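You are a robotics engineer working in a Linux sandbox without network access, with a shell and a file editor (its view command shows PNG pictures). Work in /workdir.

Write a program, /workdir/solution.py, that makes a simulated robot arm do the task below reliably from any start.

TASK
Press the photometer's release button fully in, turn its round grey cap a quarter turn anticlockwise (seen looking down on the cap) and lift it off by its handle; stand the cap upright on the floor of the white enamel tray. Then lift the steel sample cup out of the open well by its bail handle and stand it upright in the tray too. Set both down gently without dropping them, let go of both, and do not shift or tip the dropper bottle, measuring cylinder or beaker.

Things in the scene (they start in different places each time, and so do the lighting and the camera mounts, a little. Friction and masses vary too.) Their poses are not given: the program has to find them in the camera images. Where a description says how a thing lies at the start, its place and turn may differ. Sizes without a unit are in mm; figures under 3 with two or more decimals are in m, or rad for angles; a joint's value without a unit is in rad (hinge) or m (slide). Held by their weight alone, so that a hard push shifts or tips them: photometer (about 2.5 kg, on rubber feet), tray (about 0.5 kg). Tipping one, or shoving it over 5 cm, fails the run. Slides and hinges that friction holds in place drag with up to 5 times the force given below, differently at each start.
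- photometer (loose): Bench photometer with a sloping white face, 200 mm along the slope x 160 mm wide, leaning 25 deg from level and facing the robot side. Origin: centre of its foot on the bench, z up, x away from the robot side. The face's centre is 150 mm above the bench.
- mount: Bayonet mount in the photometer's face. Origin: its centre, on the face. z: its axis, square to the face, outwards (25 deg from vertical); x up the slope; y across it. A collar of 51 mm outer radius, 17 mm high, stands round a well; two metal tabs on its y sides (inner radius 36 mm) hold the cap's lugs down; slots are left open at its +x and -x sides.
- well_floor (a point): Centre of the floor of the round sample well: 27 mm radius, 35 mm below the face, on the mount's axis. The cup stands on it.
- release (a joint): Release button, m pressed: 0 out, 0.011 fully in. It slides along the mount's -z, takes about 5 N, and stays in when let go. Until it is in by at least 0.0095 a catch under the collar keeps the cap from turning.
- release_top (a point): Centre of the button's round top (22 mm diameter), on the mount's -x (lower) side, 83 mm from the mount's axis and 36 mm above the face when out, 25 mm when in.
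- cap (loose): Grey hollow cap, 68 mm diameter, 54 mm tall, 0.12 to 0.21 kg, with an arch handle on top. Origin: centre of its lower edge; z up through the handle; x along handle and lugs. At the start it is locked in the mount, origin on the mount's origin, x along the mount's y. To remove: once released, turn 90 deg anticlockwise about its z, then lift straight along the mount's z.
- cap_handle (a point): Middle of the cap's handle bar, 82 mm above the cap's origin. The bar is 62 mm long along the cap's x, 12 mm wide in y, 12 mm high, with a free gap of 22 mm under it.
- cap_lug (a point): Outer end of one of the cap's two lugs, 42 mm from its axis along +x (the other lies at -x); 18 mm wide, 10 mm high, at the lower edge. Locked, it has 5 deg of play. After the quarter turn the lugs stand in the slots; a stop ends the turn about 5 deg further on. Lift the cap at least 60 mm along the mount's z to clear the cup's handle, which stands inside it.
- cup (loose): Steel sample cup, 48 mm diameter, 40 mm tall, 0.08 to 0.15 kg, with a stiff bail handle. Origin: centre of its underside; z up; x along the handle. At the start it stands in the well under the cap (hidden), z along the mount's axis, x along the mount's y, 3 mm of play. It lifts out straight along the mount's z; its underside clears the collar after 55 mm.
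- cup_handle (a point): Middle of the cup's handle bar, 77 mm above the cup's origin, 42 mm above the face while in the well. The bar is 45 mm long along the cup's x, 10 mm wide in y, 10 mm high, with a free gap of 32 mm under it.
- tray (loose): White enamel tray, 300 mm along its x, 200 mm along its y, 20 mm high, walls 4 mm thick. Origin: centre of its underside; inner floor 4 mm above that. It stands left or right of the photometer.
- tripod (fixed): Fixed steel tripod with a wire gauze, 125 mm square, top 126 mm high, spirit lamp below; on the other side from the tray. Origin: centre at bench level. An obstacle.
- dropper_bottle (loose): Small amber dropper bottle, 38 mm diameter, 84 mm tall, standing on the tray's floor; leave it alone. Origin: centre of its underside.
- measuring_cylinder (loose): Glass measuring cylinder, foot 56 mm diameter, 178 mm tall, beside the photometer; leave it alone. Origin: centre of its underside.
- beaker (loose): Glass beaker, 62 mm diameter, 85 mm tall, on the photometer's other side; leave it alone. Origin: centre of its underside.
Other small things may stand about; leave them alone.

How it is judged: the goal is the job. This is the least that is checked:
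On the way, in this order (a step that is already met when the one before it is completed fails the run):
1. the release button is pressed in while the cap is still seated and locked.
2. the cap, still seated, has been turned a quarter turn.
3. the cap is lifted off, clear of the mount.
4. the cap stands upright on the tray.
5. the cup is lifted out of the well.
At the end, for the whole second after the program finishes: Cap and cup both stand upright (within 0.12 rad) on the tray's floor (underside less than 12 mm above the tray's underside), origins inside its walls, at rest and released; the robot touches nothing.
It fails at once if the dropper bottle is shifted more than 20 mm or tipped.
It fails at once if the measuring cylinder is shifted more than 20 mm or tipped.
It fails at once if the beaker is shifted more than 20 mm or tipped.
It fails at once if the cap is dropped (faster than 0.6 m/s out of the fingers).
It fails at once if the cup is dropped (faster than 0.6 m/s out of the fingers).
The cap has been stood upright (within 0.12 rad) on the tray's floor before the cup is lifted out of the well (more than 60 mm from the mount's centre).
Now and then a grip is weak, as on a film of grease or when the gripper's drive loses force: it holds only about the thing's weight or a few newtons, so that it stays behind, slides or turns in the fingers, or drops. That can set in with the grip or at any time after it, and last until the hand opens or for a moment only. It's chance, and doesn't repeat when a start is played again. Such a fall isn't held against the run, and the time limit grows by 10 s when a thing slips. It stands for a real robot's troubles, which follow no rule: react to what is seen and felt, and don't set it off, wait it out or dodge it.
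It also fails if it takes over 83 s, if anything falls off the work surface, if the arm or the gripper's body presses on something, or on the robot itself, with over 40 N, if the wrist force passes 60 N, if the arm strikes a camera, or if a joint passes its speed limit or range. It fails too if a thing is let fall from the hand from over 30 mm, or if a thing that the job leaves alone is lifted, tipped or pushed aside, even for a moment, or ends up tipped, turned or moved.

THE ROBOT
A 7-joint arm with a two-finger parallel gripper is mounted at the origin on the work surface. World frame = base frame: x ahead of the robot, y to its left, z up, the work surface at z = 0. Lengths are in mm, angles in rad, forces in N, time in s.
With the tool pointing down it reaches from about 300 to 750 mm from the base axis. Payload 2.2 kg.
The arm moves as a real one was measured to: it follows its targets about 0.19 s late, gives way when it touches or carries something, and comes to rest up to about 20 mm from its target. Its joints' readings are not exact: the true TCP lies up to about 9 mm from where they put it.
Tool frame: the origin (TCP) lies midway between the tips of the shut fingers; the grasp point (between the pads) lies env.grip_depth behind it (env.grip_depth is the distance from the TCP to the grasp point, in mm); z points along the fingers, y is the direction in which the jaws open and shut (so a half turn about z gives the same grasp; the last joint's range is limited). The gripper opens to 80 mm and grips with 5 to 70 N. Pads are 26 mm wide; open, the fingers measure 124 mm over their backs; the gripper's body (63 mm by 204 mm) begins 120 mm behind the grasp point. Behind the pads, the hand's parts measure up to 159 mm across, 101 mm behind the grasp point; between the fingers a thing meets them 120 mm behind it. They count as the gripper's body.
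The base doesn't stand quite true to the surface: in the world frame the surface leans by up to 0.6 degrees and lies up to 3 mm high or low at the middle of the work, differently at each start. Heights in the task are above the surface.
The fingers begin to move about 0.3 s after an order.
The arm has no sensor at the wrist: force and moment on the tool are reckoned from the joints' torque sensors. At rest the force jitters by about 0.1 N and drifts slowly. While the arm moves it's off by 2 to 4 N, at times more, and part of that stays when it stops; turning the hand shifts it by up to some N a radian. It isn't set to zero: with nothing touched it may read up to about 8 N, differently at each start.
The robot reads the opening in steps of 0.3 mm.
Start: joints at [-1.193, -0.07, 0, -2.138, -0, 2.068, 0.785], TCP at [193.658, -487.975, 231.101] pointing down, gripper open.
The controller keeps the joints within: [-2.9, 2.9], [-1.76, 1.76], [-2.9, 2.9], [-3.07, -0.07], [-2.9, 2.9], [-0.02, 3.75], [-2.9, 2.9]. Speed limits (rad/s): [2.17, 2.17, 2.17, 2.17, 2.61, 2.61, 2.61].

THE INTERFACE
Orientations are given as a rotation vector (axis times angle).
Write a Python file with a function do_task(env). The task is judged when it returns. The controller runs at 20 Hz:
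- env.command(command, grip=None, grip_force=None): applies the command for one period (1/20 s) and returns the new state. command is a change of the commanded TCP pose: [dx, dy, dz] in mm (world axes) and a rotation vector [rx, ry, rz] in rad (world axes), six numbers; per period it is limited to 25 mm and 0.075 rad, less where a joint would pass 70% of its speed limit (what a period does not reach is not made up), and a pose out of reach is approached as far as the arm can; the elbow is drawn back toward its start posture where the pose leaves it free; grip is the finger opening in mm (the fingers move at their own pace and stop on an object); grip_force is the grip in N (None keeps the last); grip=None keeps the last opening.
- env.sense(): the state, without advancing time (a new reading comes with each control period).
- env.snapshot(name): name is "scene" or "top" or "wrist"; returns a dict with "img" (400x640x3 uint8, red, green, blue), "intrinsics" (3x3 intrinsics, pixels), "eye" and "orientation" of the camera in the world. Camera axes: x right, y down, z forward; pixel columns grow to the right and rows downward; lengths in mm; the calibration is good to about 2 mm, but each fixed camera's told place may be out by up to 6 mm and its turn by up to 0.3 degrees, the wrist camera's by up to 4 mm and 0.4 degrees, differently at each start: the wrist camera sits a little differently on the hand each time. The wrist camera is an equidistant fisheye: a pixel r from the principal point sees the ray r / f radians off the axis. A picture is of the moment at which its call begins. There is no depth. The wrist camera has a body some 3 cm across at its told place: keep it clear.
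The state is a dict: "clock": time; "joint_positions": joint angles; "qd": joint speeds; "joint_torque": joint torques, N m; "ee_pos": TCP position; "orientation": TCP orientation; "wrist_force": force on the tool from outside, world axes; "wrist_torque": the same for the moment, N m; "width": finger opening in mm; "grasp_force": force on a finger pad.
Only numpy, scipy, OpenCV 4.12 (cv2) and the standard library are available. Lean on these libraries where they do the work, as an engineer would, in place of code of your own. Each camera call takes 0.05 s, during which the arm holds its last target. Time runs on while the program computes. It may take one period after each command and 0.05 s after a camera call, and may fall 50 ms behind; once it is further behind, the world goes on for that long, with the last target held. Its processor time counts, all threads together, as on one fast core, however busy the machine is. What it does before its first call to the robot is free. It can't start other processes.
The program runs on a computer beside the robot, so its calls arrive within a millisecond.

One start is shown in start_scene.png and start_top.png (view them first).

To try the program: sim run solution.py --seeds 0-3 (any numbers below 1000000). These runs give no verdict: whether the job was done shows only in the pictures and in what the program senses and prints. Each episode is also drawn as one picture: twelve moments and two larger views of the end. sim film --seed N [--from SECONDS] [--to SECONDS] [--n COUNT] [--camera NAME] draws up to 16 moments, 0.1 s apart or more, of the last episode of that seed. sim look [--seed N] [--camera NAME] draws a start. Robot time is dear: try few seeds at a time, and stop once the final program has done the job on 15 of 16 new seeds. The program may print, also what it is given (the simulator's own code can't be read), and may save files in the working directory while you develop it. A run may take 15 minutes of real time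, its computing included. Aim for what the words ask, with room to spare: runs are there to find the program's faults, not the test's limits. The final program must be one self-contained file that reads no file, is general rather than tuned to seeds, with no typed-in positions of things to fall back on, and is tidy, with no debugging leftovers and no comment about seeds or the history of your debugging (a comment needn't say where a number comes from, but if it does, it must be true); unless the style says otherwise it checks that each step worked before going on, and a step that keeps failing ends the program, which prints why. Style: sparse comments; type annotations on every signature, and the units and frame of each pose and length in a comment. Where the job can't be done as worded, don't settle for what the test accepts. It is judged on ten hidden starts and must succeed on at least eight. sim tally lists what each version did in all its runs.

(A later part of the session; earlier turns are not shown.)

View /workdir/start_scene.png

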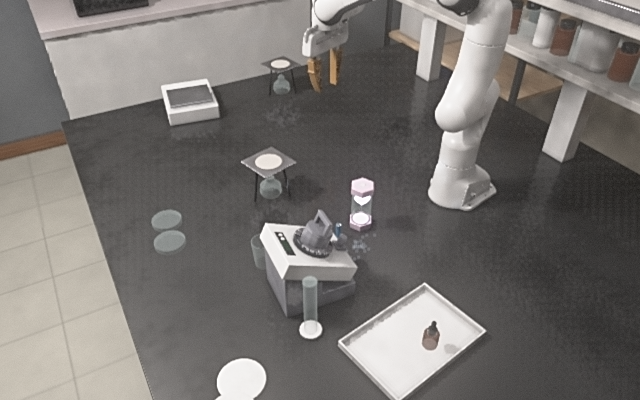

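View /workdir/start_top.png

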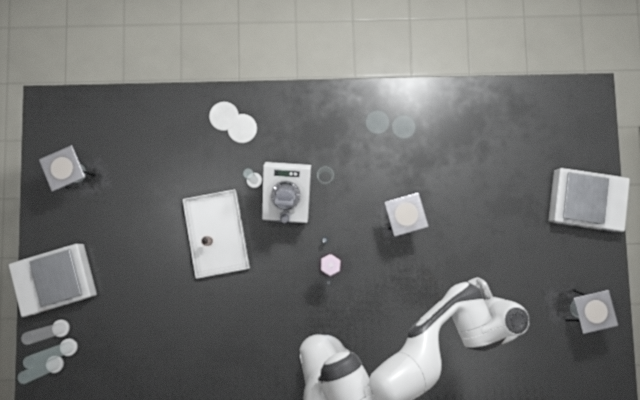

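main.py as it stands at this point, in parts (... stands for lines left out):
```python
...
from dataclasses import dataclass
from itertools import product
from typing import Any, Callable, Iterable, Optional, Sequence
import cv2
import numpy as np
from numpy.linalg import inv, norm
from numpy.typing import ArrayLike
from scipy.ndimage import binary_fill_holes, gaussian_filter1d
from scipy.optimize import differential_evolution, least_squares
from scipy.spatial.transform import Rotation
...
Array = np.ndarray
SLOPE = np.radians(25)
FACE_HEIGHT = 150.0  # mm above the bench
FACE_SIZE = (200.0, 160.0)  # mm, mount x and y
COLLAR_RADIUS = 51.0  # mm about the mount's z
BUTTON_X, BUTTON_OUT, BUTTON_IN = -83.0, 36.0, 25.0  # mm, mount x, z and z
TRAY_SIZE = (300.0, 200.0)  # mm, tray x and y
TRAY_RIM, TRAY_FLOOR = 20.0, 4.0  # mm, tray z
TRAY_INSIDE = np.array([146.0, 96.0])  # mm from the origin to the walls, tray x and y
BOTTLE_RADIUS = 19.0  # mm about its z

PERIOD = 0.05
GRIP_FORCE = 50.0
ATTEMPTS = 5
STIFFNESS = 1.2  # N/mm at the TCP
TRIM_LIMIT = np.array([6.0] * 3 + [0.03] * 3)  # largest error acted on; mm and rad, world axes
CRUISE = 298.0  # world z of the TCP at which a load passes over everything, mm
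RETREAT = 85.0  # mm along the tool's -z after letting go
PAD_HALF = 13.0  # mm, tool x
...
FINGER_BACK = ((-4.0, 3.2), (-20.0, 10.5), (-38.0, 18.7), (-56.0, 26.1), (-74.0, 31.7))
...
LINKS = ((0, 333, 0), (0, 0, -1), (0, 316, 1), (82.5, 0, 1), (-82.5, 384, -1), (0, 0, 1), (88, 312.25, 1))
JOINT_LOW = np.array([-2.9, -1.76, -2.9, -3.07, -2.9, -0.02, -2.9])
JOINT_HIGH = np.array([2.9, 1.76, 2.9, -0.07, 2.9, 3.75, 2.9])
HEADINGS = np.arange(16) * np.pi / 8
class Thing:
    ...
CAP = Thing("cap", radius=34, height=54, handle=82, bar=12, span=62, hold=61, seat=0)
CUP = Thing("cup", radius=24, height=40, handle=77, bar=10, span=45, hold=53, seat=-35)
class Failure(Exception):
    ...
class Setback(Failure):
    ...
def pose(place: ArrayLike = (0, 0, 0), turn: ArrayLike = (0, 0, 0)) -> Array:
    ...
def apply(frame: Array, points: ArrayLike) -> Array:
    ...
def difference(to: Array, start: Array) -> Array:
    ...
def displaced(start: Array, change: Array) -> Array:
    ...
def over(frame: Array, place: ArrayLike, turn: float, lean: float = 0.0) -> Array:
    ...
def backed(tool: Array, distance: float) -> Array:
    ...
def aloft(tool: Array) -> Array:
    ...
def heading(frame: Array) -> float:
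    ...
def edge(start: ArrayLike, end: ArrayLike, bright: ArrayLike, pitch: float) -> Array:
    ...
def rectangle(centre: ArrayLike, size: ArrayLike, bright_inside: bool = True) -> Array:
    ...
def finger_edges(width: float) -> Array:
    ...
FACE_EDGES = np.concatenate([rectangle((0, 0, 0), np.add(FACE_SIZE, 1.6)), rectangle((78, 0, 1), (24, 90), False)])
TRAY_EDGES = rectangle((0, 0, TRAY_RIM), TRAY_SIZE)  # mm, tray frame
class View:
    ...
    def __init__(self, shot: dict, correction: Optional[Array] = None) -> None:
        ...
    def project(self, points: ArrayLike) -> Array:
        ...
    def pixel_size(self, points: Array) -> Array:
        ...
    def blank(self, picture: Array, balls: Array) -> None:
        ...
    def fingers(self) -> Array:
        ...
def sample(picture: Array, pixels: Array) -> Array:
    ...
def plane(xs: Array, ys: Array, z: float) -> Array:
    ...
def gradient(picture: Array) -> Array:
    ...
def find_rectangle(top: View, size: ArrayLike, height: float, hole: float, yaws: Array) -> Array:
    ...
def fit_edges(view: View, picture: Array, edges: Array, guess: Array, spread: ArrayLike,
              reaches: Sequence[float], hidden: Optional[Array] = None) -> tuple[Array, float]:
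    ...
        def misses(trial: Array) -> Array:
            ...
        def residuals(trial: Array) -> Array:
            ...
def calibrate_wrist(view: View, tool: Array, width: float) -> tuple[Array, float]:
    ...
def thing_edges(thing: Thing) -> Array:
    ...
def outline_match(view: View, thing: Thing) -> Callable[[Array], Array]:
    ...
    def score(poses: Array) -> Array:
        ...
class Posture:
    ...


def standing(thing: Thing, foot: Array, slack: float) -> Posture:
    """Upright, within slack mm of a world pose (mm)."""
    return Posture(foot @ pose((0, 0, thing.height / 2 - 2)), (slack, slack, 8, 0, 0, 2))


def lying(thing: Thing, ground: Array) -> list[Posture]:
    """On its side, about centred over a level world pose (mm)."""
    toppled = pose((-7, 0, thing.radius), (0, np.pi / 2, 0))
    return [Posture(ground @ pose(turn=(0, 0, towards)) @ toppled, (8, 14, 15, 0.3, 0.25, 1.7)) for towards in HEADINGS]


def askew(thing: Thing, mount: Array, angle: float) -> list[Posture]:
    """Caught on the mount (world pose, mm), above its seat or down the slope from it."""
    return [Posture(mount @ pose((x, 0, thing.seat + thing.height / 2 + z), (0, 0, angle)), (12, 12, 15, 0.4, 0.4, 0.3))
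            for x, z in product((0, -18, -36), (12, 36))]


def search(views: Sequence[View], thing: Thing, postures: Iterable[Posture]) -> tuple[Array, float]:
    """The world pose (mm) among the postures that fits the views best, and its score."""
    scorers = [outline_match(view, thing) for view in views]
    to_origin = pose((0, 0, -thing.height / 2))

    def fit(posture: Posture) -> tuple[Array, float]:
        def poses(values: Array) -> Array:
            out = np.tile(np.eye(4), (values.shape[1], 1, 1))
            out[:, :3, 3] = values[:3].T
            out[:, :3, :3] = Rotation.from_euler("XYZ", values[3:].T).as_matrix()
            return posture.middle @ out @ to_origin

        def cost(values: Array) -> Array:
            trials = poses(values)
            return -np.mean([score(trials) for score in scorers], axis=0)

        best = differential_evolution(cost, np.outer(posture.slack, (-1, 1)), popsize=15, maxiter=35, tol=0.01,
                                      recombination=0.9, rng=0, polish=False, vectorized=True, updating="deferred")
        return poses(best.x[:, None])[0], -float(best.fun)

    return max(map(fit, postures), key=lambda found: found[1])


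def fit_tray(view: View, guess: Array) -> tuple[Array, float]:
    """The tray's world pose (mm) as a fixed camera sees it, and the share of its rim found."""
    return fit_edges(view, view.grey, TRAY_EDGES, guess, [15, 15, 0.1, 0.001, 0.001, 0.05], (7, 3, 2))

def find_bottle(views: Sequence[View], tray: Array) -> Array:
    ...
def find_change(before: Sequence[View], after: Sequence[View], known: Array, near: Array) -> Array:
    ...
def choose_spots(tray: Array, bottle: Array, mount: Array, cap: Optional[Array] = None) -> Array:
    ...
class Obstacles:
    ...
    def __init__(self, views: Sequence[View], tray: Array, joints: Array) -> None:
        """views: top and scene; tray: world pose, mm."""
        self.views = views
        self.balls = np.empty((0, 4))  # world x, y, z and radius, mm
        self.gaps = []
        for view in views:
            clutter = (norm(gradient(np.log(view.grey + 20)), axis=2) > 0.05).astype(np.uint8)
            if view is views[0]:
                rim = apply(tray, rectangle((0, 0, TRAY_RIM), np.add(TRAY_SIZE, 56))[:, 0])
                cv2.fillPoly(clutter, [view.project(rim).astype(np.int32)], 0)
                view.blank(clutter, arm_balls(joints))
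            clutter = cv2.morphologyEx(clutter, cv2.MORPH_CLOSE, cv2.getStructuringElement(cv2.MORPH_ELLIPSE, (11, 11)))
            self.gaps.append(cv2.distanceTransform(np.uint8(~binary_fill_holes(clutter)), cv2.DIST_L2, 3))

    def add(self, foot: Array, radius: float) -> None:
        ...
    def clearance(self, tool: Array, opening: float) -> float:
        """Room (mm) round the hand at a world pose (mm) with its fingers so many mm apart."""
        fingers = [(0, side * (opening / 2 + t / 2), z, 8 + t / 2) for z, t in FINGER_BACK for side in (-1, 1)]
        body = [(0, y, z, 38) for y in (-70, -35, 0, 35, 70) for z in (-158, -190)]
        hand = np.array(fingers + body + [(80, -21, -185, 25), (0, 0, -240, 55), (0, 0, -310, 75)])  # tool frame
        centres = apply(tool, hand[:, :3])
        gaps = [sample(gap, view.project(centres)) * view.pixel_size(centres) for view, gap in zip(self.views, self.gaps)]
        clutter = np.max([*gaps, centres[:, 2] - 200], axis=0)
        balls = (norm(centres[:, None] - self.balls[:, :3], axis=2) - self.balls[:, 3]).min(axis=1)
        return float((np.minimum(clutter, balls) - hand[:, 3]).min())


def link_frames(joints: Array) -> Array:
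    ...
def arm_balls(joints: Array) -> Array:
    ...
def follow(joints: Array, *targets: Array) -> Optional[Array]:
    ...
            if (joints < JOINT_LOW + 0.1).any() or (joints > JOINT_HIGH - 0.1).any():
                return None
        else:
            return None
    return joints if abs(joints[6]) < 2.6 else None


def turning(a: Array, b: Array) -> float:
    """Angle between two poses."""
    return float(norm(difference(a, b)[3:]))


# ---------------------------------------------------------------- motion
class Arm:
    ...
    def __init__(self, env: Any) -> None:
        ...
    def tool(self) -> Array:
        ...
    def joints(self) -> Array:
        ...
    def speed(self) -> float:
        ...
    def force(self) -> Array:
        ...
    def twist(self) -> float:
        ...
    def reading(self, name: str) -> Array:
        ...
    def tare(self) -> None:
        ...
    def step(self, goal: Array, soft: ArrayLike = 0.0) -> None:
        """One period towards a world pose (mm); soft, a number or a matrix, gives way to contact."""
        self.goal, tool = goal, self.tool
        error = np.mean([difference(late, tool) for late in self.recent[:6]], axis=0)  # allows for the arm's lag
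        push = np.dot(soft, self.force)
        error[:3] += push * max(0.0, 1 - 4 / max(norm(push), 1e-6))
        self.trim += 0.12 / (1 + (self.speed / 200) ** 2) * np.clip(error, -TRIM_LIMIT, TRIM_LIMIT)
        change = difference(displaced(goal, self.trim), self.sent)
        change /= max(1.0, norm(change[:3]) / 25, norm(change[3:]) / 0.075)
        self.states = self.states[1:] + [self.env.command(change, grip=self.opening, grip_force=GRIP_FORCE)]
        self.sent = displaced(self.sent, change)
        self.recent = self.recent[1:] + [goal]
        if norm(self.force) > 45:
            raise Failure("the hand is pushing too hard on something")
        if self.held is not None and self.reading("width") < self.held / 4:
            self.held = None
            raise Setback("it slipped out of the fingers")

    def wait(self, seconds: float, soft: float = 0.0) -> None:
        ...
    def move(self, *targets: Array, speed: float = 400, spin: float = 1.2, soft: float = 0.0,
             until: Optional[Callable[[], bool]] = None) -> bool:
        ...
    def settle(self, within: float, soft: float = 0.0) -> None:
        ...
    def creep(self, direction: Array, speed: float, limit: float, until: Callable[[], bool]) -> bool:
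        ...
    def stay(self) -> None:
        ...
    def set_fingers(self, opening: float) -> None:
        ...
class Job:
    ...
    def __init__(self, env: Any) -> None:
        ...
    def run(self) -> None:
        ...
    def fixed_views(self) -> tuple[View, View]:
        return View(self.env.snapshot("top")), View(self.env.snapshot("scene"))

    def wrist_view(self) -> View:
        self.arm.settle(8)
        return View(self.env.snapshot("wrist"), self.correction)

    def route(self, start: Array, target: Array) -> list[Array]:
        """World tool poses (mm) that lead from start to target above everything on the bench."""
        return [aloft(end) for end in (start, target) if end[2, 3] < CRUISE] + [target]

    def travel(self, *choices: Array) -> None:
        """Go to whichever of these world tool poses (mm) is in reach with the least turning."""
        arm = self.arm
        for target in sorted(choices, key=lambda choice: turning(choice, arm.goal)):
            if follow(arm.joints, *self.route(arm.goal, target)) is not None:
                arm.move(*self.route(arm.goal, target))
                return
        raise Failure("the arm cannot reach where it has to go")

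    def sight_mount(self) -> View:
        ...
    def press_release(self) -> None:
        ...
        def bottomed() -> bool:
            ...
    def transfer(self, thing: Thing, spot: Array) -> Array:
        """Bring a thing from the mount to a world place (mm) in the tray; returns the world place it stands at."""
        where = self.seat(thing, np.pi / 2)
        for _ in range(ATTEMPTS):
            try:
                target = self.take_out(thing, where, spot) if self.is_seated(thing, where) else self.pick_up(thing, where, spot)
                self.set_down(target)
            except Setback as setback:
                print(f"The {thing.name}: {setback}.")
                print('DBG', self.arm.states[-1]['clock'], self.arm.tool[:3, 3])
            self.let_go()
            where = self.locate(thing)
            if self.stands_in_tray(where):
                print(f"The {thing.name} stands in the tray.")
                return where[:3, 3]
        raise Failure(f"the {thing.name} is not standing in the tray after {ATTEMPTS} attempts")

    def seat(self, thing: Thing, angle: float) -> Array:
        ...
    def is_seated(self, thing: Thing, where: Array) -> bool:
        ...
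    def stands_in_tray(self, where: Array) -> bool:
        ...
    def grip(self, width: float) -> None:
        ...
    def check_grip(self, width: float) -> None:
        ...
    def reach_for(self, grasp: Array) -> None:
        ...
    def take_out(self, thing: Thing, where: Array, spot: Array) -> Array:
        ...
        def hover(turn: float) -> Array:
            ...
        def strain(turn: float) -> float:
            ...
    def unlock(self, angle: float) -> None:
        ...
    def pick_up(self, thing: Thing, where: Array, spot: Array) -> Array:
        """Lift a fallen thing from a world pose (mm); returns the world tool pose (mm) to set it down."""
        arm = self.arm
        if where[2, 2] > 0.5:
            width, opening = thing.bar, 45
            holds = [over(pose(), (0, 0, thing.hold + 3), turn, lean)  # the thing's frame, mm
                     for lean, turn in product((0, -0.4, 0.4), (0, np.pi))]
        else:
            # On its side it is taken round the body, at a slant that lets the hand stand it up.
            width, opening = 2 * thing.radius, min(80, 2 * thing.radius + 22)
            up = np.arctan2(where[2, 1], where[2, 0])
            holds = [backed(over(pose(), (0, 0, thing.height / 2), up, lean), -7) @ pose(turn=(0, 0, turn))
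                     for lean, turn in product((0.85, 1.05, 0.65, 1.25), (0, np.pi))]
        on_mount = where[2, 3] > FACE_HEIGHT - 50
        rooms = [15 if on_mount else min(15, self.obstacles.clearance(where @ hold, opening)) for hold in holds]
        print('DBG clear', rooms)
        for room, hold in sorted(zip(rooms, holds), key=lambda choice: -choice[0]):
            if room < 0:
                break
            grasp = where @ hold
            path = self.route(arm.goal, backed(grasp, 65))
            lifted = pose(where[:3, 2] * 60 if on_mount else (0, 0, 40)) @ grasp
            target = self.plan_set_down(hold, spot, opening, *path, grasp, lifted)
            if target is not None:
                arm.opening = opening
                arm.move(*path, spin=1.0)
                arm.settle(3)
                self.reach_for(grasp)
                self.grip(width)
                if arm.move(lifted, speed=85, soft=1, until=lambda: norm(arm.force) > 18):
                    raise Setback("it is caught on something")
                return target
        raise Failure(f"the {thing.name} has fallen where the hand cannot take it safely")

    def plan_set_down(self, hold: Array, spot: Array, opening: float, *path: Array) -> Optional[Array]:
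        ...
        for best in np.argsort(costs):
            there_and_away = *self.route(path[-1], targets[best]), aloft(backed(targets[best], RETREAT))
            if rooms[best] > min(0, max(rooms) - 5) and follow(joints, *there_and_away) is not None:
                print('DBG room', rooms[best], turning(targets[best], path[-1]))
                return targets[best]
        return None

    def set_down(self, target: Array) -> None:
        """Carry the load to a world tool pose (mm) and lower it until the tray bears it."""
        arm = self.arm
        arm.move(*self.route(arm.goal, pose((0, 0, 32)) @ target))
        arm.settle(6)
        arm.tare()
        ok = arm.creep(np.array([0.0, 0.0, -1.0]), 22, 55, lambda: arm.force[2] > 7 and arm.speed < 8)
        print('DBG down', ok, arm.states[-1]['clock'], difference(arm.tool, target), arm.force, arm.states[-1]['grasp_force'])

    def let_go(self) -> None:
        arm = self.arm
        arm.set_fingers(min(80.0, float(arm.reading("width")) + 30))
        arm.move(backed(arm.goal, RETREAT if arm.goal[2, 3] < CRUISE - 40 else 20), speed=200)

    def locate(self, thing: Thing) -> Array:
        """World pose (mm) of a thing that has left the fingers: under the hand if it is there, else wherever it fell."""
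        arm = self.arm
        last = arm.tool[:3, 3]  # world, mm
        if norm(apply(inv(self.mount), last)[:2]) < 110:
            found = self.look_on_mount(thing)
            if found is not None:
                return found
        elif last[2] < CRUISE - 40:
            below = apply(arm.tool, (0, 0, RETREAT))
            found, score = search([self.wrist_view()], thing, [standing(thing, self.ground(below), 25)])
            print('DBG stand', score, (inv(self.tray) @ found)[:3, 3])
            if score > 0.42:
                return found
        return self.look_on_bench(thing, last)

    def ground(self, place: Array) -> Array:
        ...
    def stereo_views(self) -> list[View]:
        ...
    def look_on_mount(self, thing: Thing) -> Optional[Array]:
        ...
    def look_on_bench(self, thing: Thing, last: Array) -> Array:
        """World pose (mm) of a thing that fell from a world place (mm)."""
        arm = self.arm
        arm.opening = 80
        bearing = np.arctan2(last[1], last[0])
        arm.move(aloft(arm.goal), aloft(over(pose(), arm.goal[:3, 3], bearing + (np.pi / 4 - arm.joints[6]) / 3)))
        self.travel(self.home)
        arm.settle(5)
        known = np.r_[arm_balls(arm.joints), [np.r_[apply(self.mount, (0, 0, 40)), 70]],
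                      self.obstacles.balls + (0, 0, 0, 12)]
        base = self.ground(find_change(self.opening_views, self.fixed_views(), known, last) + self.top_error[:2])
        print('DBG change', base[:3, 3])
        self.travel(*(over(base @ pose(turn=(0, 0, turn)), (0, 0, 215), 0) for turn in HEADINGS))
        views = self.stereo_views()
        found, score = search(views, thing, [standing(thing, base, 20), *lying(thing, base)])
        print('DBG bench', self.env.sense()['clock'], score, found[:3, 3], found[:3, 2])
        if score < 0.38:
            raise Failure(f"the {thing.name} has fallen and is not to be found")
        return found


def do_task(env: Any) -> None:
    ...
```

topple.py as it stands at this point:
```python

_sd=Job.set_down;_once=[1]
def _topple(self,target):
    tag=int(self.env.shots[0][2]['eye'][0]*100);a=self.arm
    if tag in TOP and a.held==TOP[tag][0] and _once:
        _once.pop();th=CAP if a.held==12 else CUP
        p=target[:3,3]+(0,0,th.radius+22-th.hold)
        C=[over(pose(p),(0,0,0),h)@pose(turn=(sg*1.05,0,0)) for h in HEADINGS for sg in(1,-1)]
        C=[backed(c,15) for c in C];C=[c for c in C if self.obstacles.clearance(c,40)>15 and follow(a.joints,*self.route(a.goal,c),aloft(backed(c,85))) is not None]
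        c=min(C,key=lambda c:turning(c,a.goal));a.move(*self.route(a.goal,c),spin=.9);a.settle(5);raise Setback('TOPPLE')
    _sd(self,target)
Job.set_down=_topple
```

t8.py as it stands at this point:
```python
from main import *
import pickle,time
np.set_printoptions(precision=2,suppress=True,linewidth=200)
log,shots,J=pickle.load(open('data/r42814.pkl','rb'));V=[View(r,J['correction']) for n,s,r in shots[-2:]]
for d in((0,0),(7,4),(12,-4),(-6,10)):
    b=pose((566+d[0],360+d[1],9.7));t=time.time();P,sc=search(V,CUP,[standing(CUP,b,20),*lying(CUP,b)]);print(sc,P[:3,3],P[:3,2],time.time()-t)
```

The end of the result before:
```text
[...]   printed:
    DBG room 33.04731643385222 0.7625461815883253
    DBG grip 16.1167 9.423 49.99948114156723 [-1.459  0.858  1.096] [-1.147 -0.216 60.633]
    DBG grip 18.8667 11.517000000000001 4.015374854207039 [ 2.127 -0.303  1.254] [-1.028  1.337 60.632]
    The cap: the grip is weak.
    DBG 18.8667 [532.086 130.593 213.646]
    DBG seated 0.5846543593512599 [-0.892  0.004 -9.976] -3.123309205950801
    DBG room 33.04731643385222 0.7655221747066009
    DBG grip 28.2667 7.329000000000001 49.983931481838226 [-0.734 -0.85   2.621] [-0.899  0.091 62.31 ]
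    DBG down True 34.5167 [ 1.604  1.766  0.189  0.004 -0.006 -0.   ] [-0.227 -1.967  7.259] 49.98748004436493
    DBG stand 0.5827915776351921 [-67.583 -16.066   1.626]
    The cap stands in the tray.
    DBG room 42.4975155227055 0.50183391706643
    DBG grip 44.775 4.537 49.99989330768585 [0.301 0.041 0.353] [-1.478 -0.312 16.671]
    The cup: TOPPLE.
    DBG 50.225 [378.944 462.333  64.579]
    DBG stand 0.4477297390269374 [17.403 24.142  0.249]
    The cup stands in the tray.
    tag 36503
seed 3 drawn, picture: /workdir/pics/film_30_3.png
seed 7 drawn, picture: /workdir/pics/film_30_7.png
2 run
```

```bash
cd /workdir; python3 - <<'E'
import pickle
from main import *
np.set_printoptions(precision=2,suppress=True,linewidth=200)
log,shots,J=pickle.load(open('data/r38203.pkl','rb'))
V=[View(s[2]) for s in shots[:2]];ob=Obstacles(V,pose(-J['top_error'])@J['tray'],shots[0][1]['joint_positions'])
I=[r['img'] for n,s,r in shots[-4:-3]+shots[-2:]]+[r['img'] for n,s,r in pickle.load(open('data/r36503.pkl','rb'))[1][-1:]]+[np.where((g==0)[...,None],v.rgb*(1,.5,.5),v.rgb).astype(np.uint8) for v,g in zip(V,ob.gaps)]
cv2.imwrite('a.png',np.vstack([np.hstack(I[:3]),np.hstack(I[3:])])[...,::-1])
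log=pickle.load(open('data/r36503.pkl','rb'))[0];p=None
for l in log:
    s=l[0];k=(round(s['width'],1),round(s['grasp_force']/5))
    if k!=p and s['width']<13 and s['clock']>15:print('%.2f'%s['clock'],k[0],round(s['grasp_force'],1),end=' | ')
    p=k
E
```

View /workdir/a.png

```text
16.02 9.4 36.2 | 16.07 9.4 50.0 | 16.22 9.8 15.5 | 16.27 11.2 4.9 | 16.32 11.5 4.1 | 28.12 9.4 23.0 | 28.17 7.3 50.0 | 34.87 9.8 13.8 | 44.58 9.4 3.3 | 44.62 5.2 50.2 | 44.67 4.5 50.0 | 50.58 7.0 17.5 | 50.62 10.8 0.1 |
```

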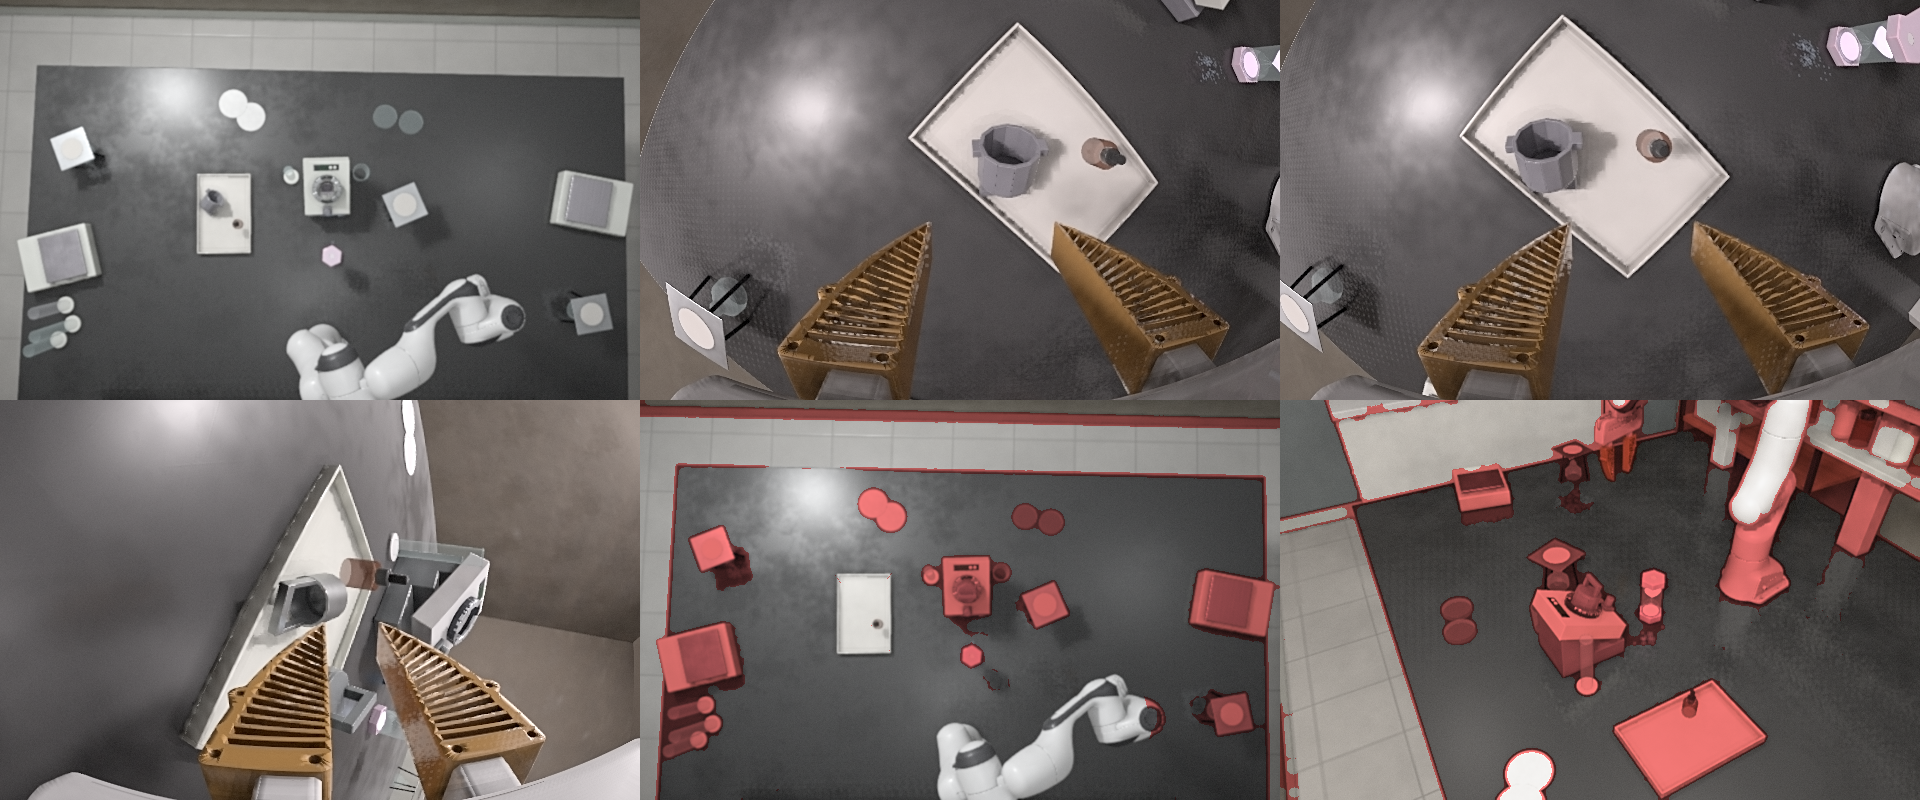

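```bash
cd /workdir; python3 - <<'E'
s=open('main.py').read()
def rep(a,b):
    global s
    assert a in s,a
    s=s.replace(a,b)
a=s.index("def lying(");b=s.index("def askew(")
s=s[:a]+'''def lying(thing: Thing, ground: Array) -> list[Posture]:
    """On its side, or on its rim and handle, about centred over a level world pose (mm)."""
    on_handle = np.arctan2(thing.radius - thing.bar / 2, thing.handle + thing.bar / 2 - thing.height)
    toppled = [pose((-6, 0, thing.radius * np.cos(dip) + thing.height / 2 * np.sin(dip)), (0, np.pi / 2 + dip, 0))
               for dip in (0, on_handle)]
    return [Posture(ground @ pose(turn=(0, 0, towards)) @ middle, (8, 15, 15, 0.35, 0.22, 1.7))
            for middle, towards in product(toppled, np.arange(12) * np.pi / 6)]


'''+s[b:]
rep('''    return max(map(fit, postures), key=lambda found: found[1])
''','''    if len(postures) > 6:
        postures = sorted(postures, key=lambda posture: fit(posture, 12)[1])[-6:]
    return max((fit(posture, 40) for posture in postures), key=lambda found: found[1])
''')
rep("def fit(posture: Posture)","def fit(posture: Posture, rounds: int)");rep("maxiter=35","maxiter=rounds")
rep("Iterable[Posture]","Sequence[Posture]");rep(" Iterable,","")
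rep("cv2.fillPoly(clutter, [view.project(rim).astype(np.int32)], 0)","cv2.fillConvexPoly(clutter, cv2.convexHull(view.project(rim).astype(np.int32)), 0)")
rep("GRIP_FORCE = 50.0","GRIP_FORCE = 40.0");rep("self.held / 4","self.held / 5")
rep("        self.balls = np.empty","        self.rim = tray[2, 3] + TRAY_RIM  # world z, mm\n        self.balls = np.empty")
rep("        return float((np.minimum(clutter, balls) - hand[:, 3]).min())","""        above = np.r_[np.full(len(fingers), np.inf), centres[len(fingers):, 2] - self.rim]
        return float((np.min([clutter, balls, above], axis=0) - hand[:, 3]).min())""")
rep("(0.85, 1.05, 0.65, 1.25)","(0.85, 1.0, 0.7, 1.12, 1.22)")
rep('''                self.set_down(target)
            except Setback as setback:
''','''                landed = self.set_down(target)
            except Setback as setback:
                landed = False
''')
rep("self.locate(thing)","self.locate(thing, landed)");rep("def locate(self, thing: Thing)","def locate(self, thing: Thing, landed: bool)")
rep("if score > 0.42:","if score > (0.38 if landed else 0.5):")
rep('''def set_down(self, target: Array) -> None:
        """Carry the load to a world tool pose (mm) and lower it until the tray bears it."""''','''def set_down(self, target: Array) -> bool:
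        """Carry the load to a world tool pose (mm) and lower it; True if the tray was felt to bear it."""''')
rep("arm.states[-1]['grasp_force'])\n","arm.states[-1]['grasp_force'])\n        return ok\n")
rep('''        bearing = np.arctan2(last[1], last[0])
        arm.move(aloft(arm.goal), aloft(over(pose(), arm.goal[:3, 3], bearing + (np.pi / 4 - arm.joints[6]) / 3)))
''','')
rep('''        for target in sorted(choices, key=lambda choice: turning(choice, arm.goal)):
            if follow(arm.joints, *self.route(arm.goal, target)) is not None:
                arm.move(*self.route(arm.goal, target))
                return
''','''        x, y, z = aloft(arm.goal)[:3, 3]
        unwound = over(pose(), (x, y, z), np.arctan2(y, x) + (np.pi / 4 - arm.joints[6]) / 3)  # world, mm
        nearest = sorted(choices, key=lambda choice: turning(choice, arm.goal))
        direct = [route(arm.goal, target) for target in nearest]
        for path in direct + [route(arm.goal, unwound) + route(unwound, target) for target in nearest]:
            if follow(arm.joints, *path) is not None:
                arm.move(*path)
                return
''')
a=s.index("    def route(");b=s.index("    def travel(")
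s=s[:a]+s[b:];s=s.replace("self.route(","route(")
rep("def turning(",'''def route(start: Array, target: Array) -> list[Array]:
    """World tool poses (mm) that lead from start to target above everything on the bench."""
    return [aloft(end) for end in (start, target) if end[2, 3] < CRUISE - 1] + [target]


def turning(''')
rep("(0, 0, RETREAT))","(0, 0, RETREAT))  # world, mm")
open('main.py','w').write(s)
E
cat >> t8.py <<'E'
log,shots,J=pickle.load(open('data/r38203.pkl','rb'));V=[View(r,J['correction']) for n,s,r in shots[-2:]]
for d in((0,0),(7,4),(-6,10)):
    b=pose((522+d[0],428+d[1],7.5));t=time.time();P,sc=search(V,CAP,[standing(CAP,b,20),*lying(CAP,b)]);print(sc,P[:3,3],P[:3,2],time.time()-t)
E
python3 t8.py
(cat main.py harness.py fault.py topple.py; echo "PLAN={};TOP={38203:(12,),36503:(10,),42900:(10,)}") > dev.py; sim run dev.py --seeds 3,6,7 | grep -v "DBG \(mount\|press\|turn\|0\.\)"
```

```text
0.5180112947067519 [558.75 385.15  32.57] [ 0.49 -0.87  0.01] 4.231168508529663
0.5174848662671502 [558.78 385.14  33.96] [ 0.49 -0.87  0.01] 4.162458658218384
0.5170630478173994 [558.61 385.06  31.74] [ 0.49 -0.87  0.  ] 4.165647983551025
0.5175199237404715 [558.45 384.97  33.43] [ 0.5  -0.87  0.01] 4.441665172576904
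0.41488811363086725 [548.11 415.89  68.18] [-0.58  0.57 -0.58] 4.328898191452026
0.4160755534517774 [546.84 416.2   66.28] [-0.55  0.57 -0.61] 4.339709043502808
0.41492789679941555 [547.29 415.73  68.88] [-0.55  0.57 -0.61] 4.1394500732421875
seed 3: stopped at 19.02 s: the program stopped with an error, or used up its computing time (19.02 s, 0.33 s of it while the program computed)
  peaks (forces smoothed over 0.04 s; joint_speed as a share of its limit): {'wrist_N': 25.42, 'joint_speed': 0.41}
  printed:
    Traceback (most recent call last):
      File "/workdir/dev.py", line 983, in do_task
        try: _do(e)
             ~~~^^^
      File "/workdir/dev.py", line 961, in do_task
        Job(env).run()
        ~~~~~~~~~~~~^^
      File "/workdir/dev.py", line 663, in run
        cap = self.transfer(CAP, choose_spots(self.tray, self.bottle, self.mount)[0])
      File "/workdir/dev.py", line 729, in transfer
        landed = self.set_down(target)
      File "/workdir/dev.py", line 1009, in _topple
        C=[backed(c,15) for c in C];C=[c for c in C if self.obstacles.clearance(c,40)>15 and follow(a.joints,*self.route(a.goal,c),aloft(backed(c,85))) is not None]
                                                                                                              ^^^^^^^^^^
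    AttributeError: 'Job' object has no attribute 'route'
    DBG room 84.25960012441794 0.4568521188593531
    DBG grip 14.875 9.423 40.000061094760895 [-0.828 -1.778 -0.689] [-1.67   0.031 60.729]
    DBG grip 17.625 9.423 40.00100612640381 [-1.938 -0.621  0.761] [ 0.11   0.097 60.714]
    tag 38203
seed 6: stopped at 52.18 s: the program stopped with an error, or used up its computing time (52.18 s, 3.48 s of it while the program computed)
  peaks (forces smoothed over 0.04 s; joint_speed as a share of its limit): {'wrist_N': 30.76, 'joint_speed': 0.59}
  printed:
    Traceback (most recent call last):
      File "/workdir/dev.py", line 983, in do_task
        try: _do(e)
             ~~~^^^
      File "/workdir/dev.py", line 961, in do_task
        Job(env).run()
        ~~~~~~~~~~~~^^
      File "/workdir/dev.py", line 665, in run
        self.transfer(CUP, choose_spots(self.tray, self.bottle, self.mount, cap)[1])
        ~~~~~~~~~~~~~^^^^^^^^^^^^^^^^^^^^^^^^^^^^^^^^^^^^^^^^^^^^^^^^^^^^^^^^^^^^^^^
      File "/workdir/dev.py", line 729, in transfer
        landed = self.set_down(target)
      File "/workdir/dev.py", line 1009, in _topple
        C=[backed(c,15) for c in C];C=[c for c in C if self.obstacles.clearance(c,40)>15 and follow(a.joints,*self.route(a.goal,c),aloft(backed(c,85))) is not None]
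                                                                                                              ^^^^^^^^^^
    AttributeError: 'Job' object has no attribute 'route'
    DBG room 54.98635776016185 0.5421185728626052
    DBG grip 16.0083 9.423 39.99988496303558 [ 0.188  0.533 -2.208] [-0.652  0.656 60.292]
    DBG grip 18.7583 9.423 40.001129508018494 [ 4.789  0.872 -0.555] [-0.53   0.834 60.631]
    DBG down True 25.8083 [ 1.044 -0.309 -2.475 -0.002 -0.004 -0.   ] [-0.243  2.156  7.917] 40.00046879053116
    DBG stand 0.47427440058525616 [ 80.41  -37.458  -4.032]
    DBG change [ 636.799 -372.369   11.514]
    DBG bench 43.2333 0.5055958251924778 [ 633.808 -380.206   10.705] [0. 0. 1.]
    The cap stands in the tray.
    DBG room 47.14335318877601 0.442767076903154
    DBG grip 50.7833 7.329000000000001 39.99981611967087 [1.292 0.078 0.159] [-1.217 -0.855 17.477]
    tag 42900
seed 7: stopped at 35.32 s: the program stopped with an error, or used up its computing time (35.32 s, 0.32 s of it while the program computed)
  peaks (forces smoothed over 0.04 s; joint_speed as a share of its limit): {'wrist_N': 25.5, 'joint_speed': 0.42}
  printed:
    Traceback (most recent call last):
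      File "/workdir/dev.py", line 983, in do_task
        try: _do(e)
             ~~~^^^
      File "/workdir/dev.py", line 961, in do_task
        Job(env).run()
        ~~~~~~~~~~~~^^
      File "/workdir/dev.py", line 665, in run
        self.transfer(CUP, choose_spots(self.tray, self.bottle, self.mount, cap)[1])
        ~~~~~~~~~~~~~^^^^^^^^^^^^^^^^^^^^^^^^^^^^^^^^^^^^^^^^^^^^^^^^^^^^^^^^^^^^^^^
      File "/workdir/dev.py", line 729, in transfer
        landed = self.set_down(target)
      File "/workdir/dev.py", line 1009, in _topple
        C=[backed(c,15) for c in C];C=[c for c in C if self.obstacles.clearance(c,40)>15 and follow(a.joints,*self.route(a.goal,c),aloft(backed(c,85))) is not None]
                                                                                                              ^^^^^^^^^^
    AttributeError: 'Job' object has no attribute 'route'
    DBG room 132.34043102523026 0.4722397494972899
    DBG grip 16.1167 9.423 39.99949336051941 [-1.497  0.851  1.14 ] [-1.148 -0.216 60.633]
    DBG grip 18.8667 9.423 40.00263333320618 [-0.195 -0.817  3.997] [-0.256  1.139 60.852]
    DBG down True 25.1167 [ 1.464  2.164 -0.747  0.005 -0.006 -0.001] [-0.194 -1.642  7.03 ] 40.00098913908005
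    DBG stand 0.5549298113275154 [-68.027 -17.647   2.817]
    The cap stands in the tray.
    DBG room 38.220223579449645 0.4703606285703038
    DBG grip 33.9167 7.329000000000001 39.99997705221176 [ 0.185 -0.271  1.71 ] [-1.583  0.909 17.74 ]
    tag 36503
seed 3 drawn, picture: /workdir/pics/film_33_3.png
seed 6 drawn, picture: /workdir/pics/film_33_6.png
seed 7 drawn, picture: /workdir/pics/film_33_7.png
3 run
```

```bash
cd /workdir; sed -i 's/self.route(/route(/g; s/^    _sd(self/    return _sd(self/' topple.py; wc -l main.py
(cat main.py harness.py fault.py topple.py; echo "PLAN={};TOP={38203:(12,),36503:(10,),42900:(10,)}") > dev.py; sim run dev.py --seeds 3,6,7 | grep -v "DBG \(mount\|press\|turn\|0\.\)"
```

```text
963 main.py
seed 3: ran (43.83 s, 3.78 s of it while the program computed)
  peaks (forces smoothed over 0.04 s; joint_speed as a share of its limit): {'wrist_N': 25.0, 'joint_speed': 0.55}
  printed:
    DBG room 84.25960012441794 0.4545434408344593
    DBG grip 14.8167 9.423 39.99998241662979 [-1.752 -0.173 -0.792] [-1.684  0.022 60.731]
    DBG grip 17.5667 9.423 40.001040995121 [-2.707 -0.064  0.324] [-0.13  -0.319 60.742]
    The cap: TOPPLE.
    DBG 22.7667 [545.451 423.028  73.059]
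    DBG stand 0.24591713152309255 [65.097  9.584  2.526]
    DBG change [522.104 428.386   7.518]
    DBG bench 42.425 0.43580090246213743 [546.632 416.272  66.826] [-0.548  0.555 -0.626]
    DBG clear [7.380651047315041, -43.0499129045486, 15, -14.243249550513749, -37.804490821199465, -70.77906489618115, 15, 9.14359232593403, 15, 15]
    Stopped: the cap has fallen where the hand cannot take it safely.
    tag 38203
seed 6: ran (76.97 s, 4.07 s of it while the program computed)
  peaks (forces smoothed over 0.04 s; joint_speed as a share of its limit): {'wrist_N': 30.8, 'joint_speed': 0.7}
  printed:
    DBG room 54.98452735082148 0.5415074856935883
    DBG grip 16.1167 9.423 39.99989926815033 [-0.551  0.255 -1.611] [-0.643  0.682 60.274]
    DBG grip 18.8667 9.423 40.00108391046524 [ 4.31   0.386 -0.997] [-0.645  0.796 60.598]
    DBG down True 25.8667 [ 0.85  -0.218 -2.45  -0.002 -0.003 -0.   ] [0.795 1.581 7.365] 40.00045269727707
    DBG stand 0.4924701354277311 [ 81.08  -35.556  -4.783]
    The cap stands in the tray.
    DBG room 47.14335318877601 0.44450729430523384
    DBG grip 34.9667 7.329000000000001 39.99989479780197 [-3.738  0.174 -3.039] [-1.809  0.613 16.401]
    The cup: TOPPLE.
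    DBG 40.925 [ 456.661 -418.269   64.624]
    DBG stand 0.212180077022223 [-96.99  -30.558  -2.263]
    DBG change [ 460.776 -408.363   11.546]
    DBG bench 56.4583 0.5225064338203 [ 471.476 -414.792   38.29 ] [-0.985 -0.167 -0.047]
    DBG clear [15, 15, 15, 15, 15, 15, 15, 15, 15, 15]
    DBG room 43.91959780098729 2.682693405317299
    DBG grip 63.8667 45.02100000000001 39.98882705179909 [ 0.522 -0.369 -1.601] [-226.566 -525.4    -35.407]
    DBG down True 73.2167 [ 1.839 -0.451 -3.904  0.006 -0.005 -0.003] [1.106 2.185 7.664] 40.0001029002064
    DBG stand 0.5566165502249426 [-81.293 -34.843  -1.325]
    The cup stands in the tray.
    tag 42900
seed 7: ran (60.92 s, 4.17 s of it while the program computed)
  peaks (forces smoothed over 0.04 s; joint_speed as a share of its limit): {'wrist_N': 25.86, 'joint_speed': 0.7}
  printed:
    DBG room 132.34043102523026 0.4719481547670404
    DBG grip 16.25 9.423 39.99945938587189 [-1.096  1.565  0.598] [-1.021 -0.23  60.654]
    DBG grip 19.0 9.423 40.002577006816864 [ 0.29  -2.006  2.507] [-0.269  1.083 60.872]
    DBG down True 25.35 [ 1.535  3.796 -0.465  0.009 -0.008 -0.   ] [-1.047 -0.772 11.738] 40.002010613679886
    DBG stand 0.5433015299372769 [-67.145 -15.579   3.062]
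    The cap stands in the tray.
    DBG room 36.24181312847879 0.4732881941546362
    DBG grip 34.15 5.5840000000000005 40.000033378601074 [-1.446 -1.497 -0.063] [-1.587  0.8   17.878]
    The cup: TOPPLE.
    DBG 39.5 [376.719 465.196  66.456]
    DBG stand 0.24125408435584425 [15.767 45.483  8.167]
    DBG change [358.29  477.059  12.009]
    DBG bench 59.5667 0.36205292494049085 [335.24  499.684  50.51 ] [ 0.641 -0.482 -0.597]
    Stopped: the cup has fallen and is not to be found.
    tag 36503
seed 3 drawn, picture: /workdir/pics/film_36_3.png
seed 6 drawn, picture: /workdir/pics/film_36_6.png
seed 7 drawn, picture: /workdir/pics/film_36_7.png
3 run
```

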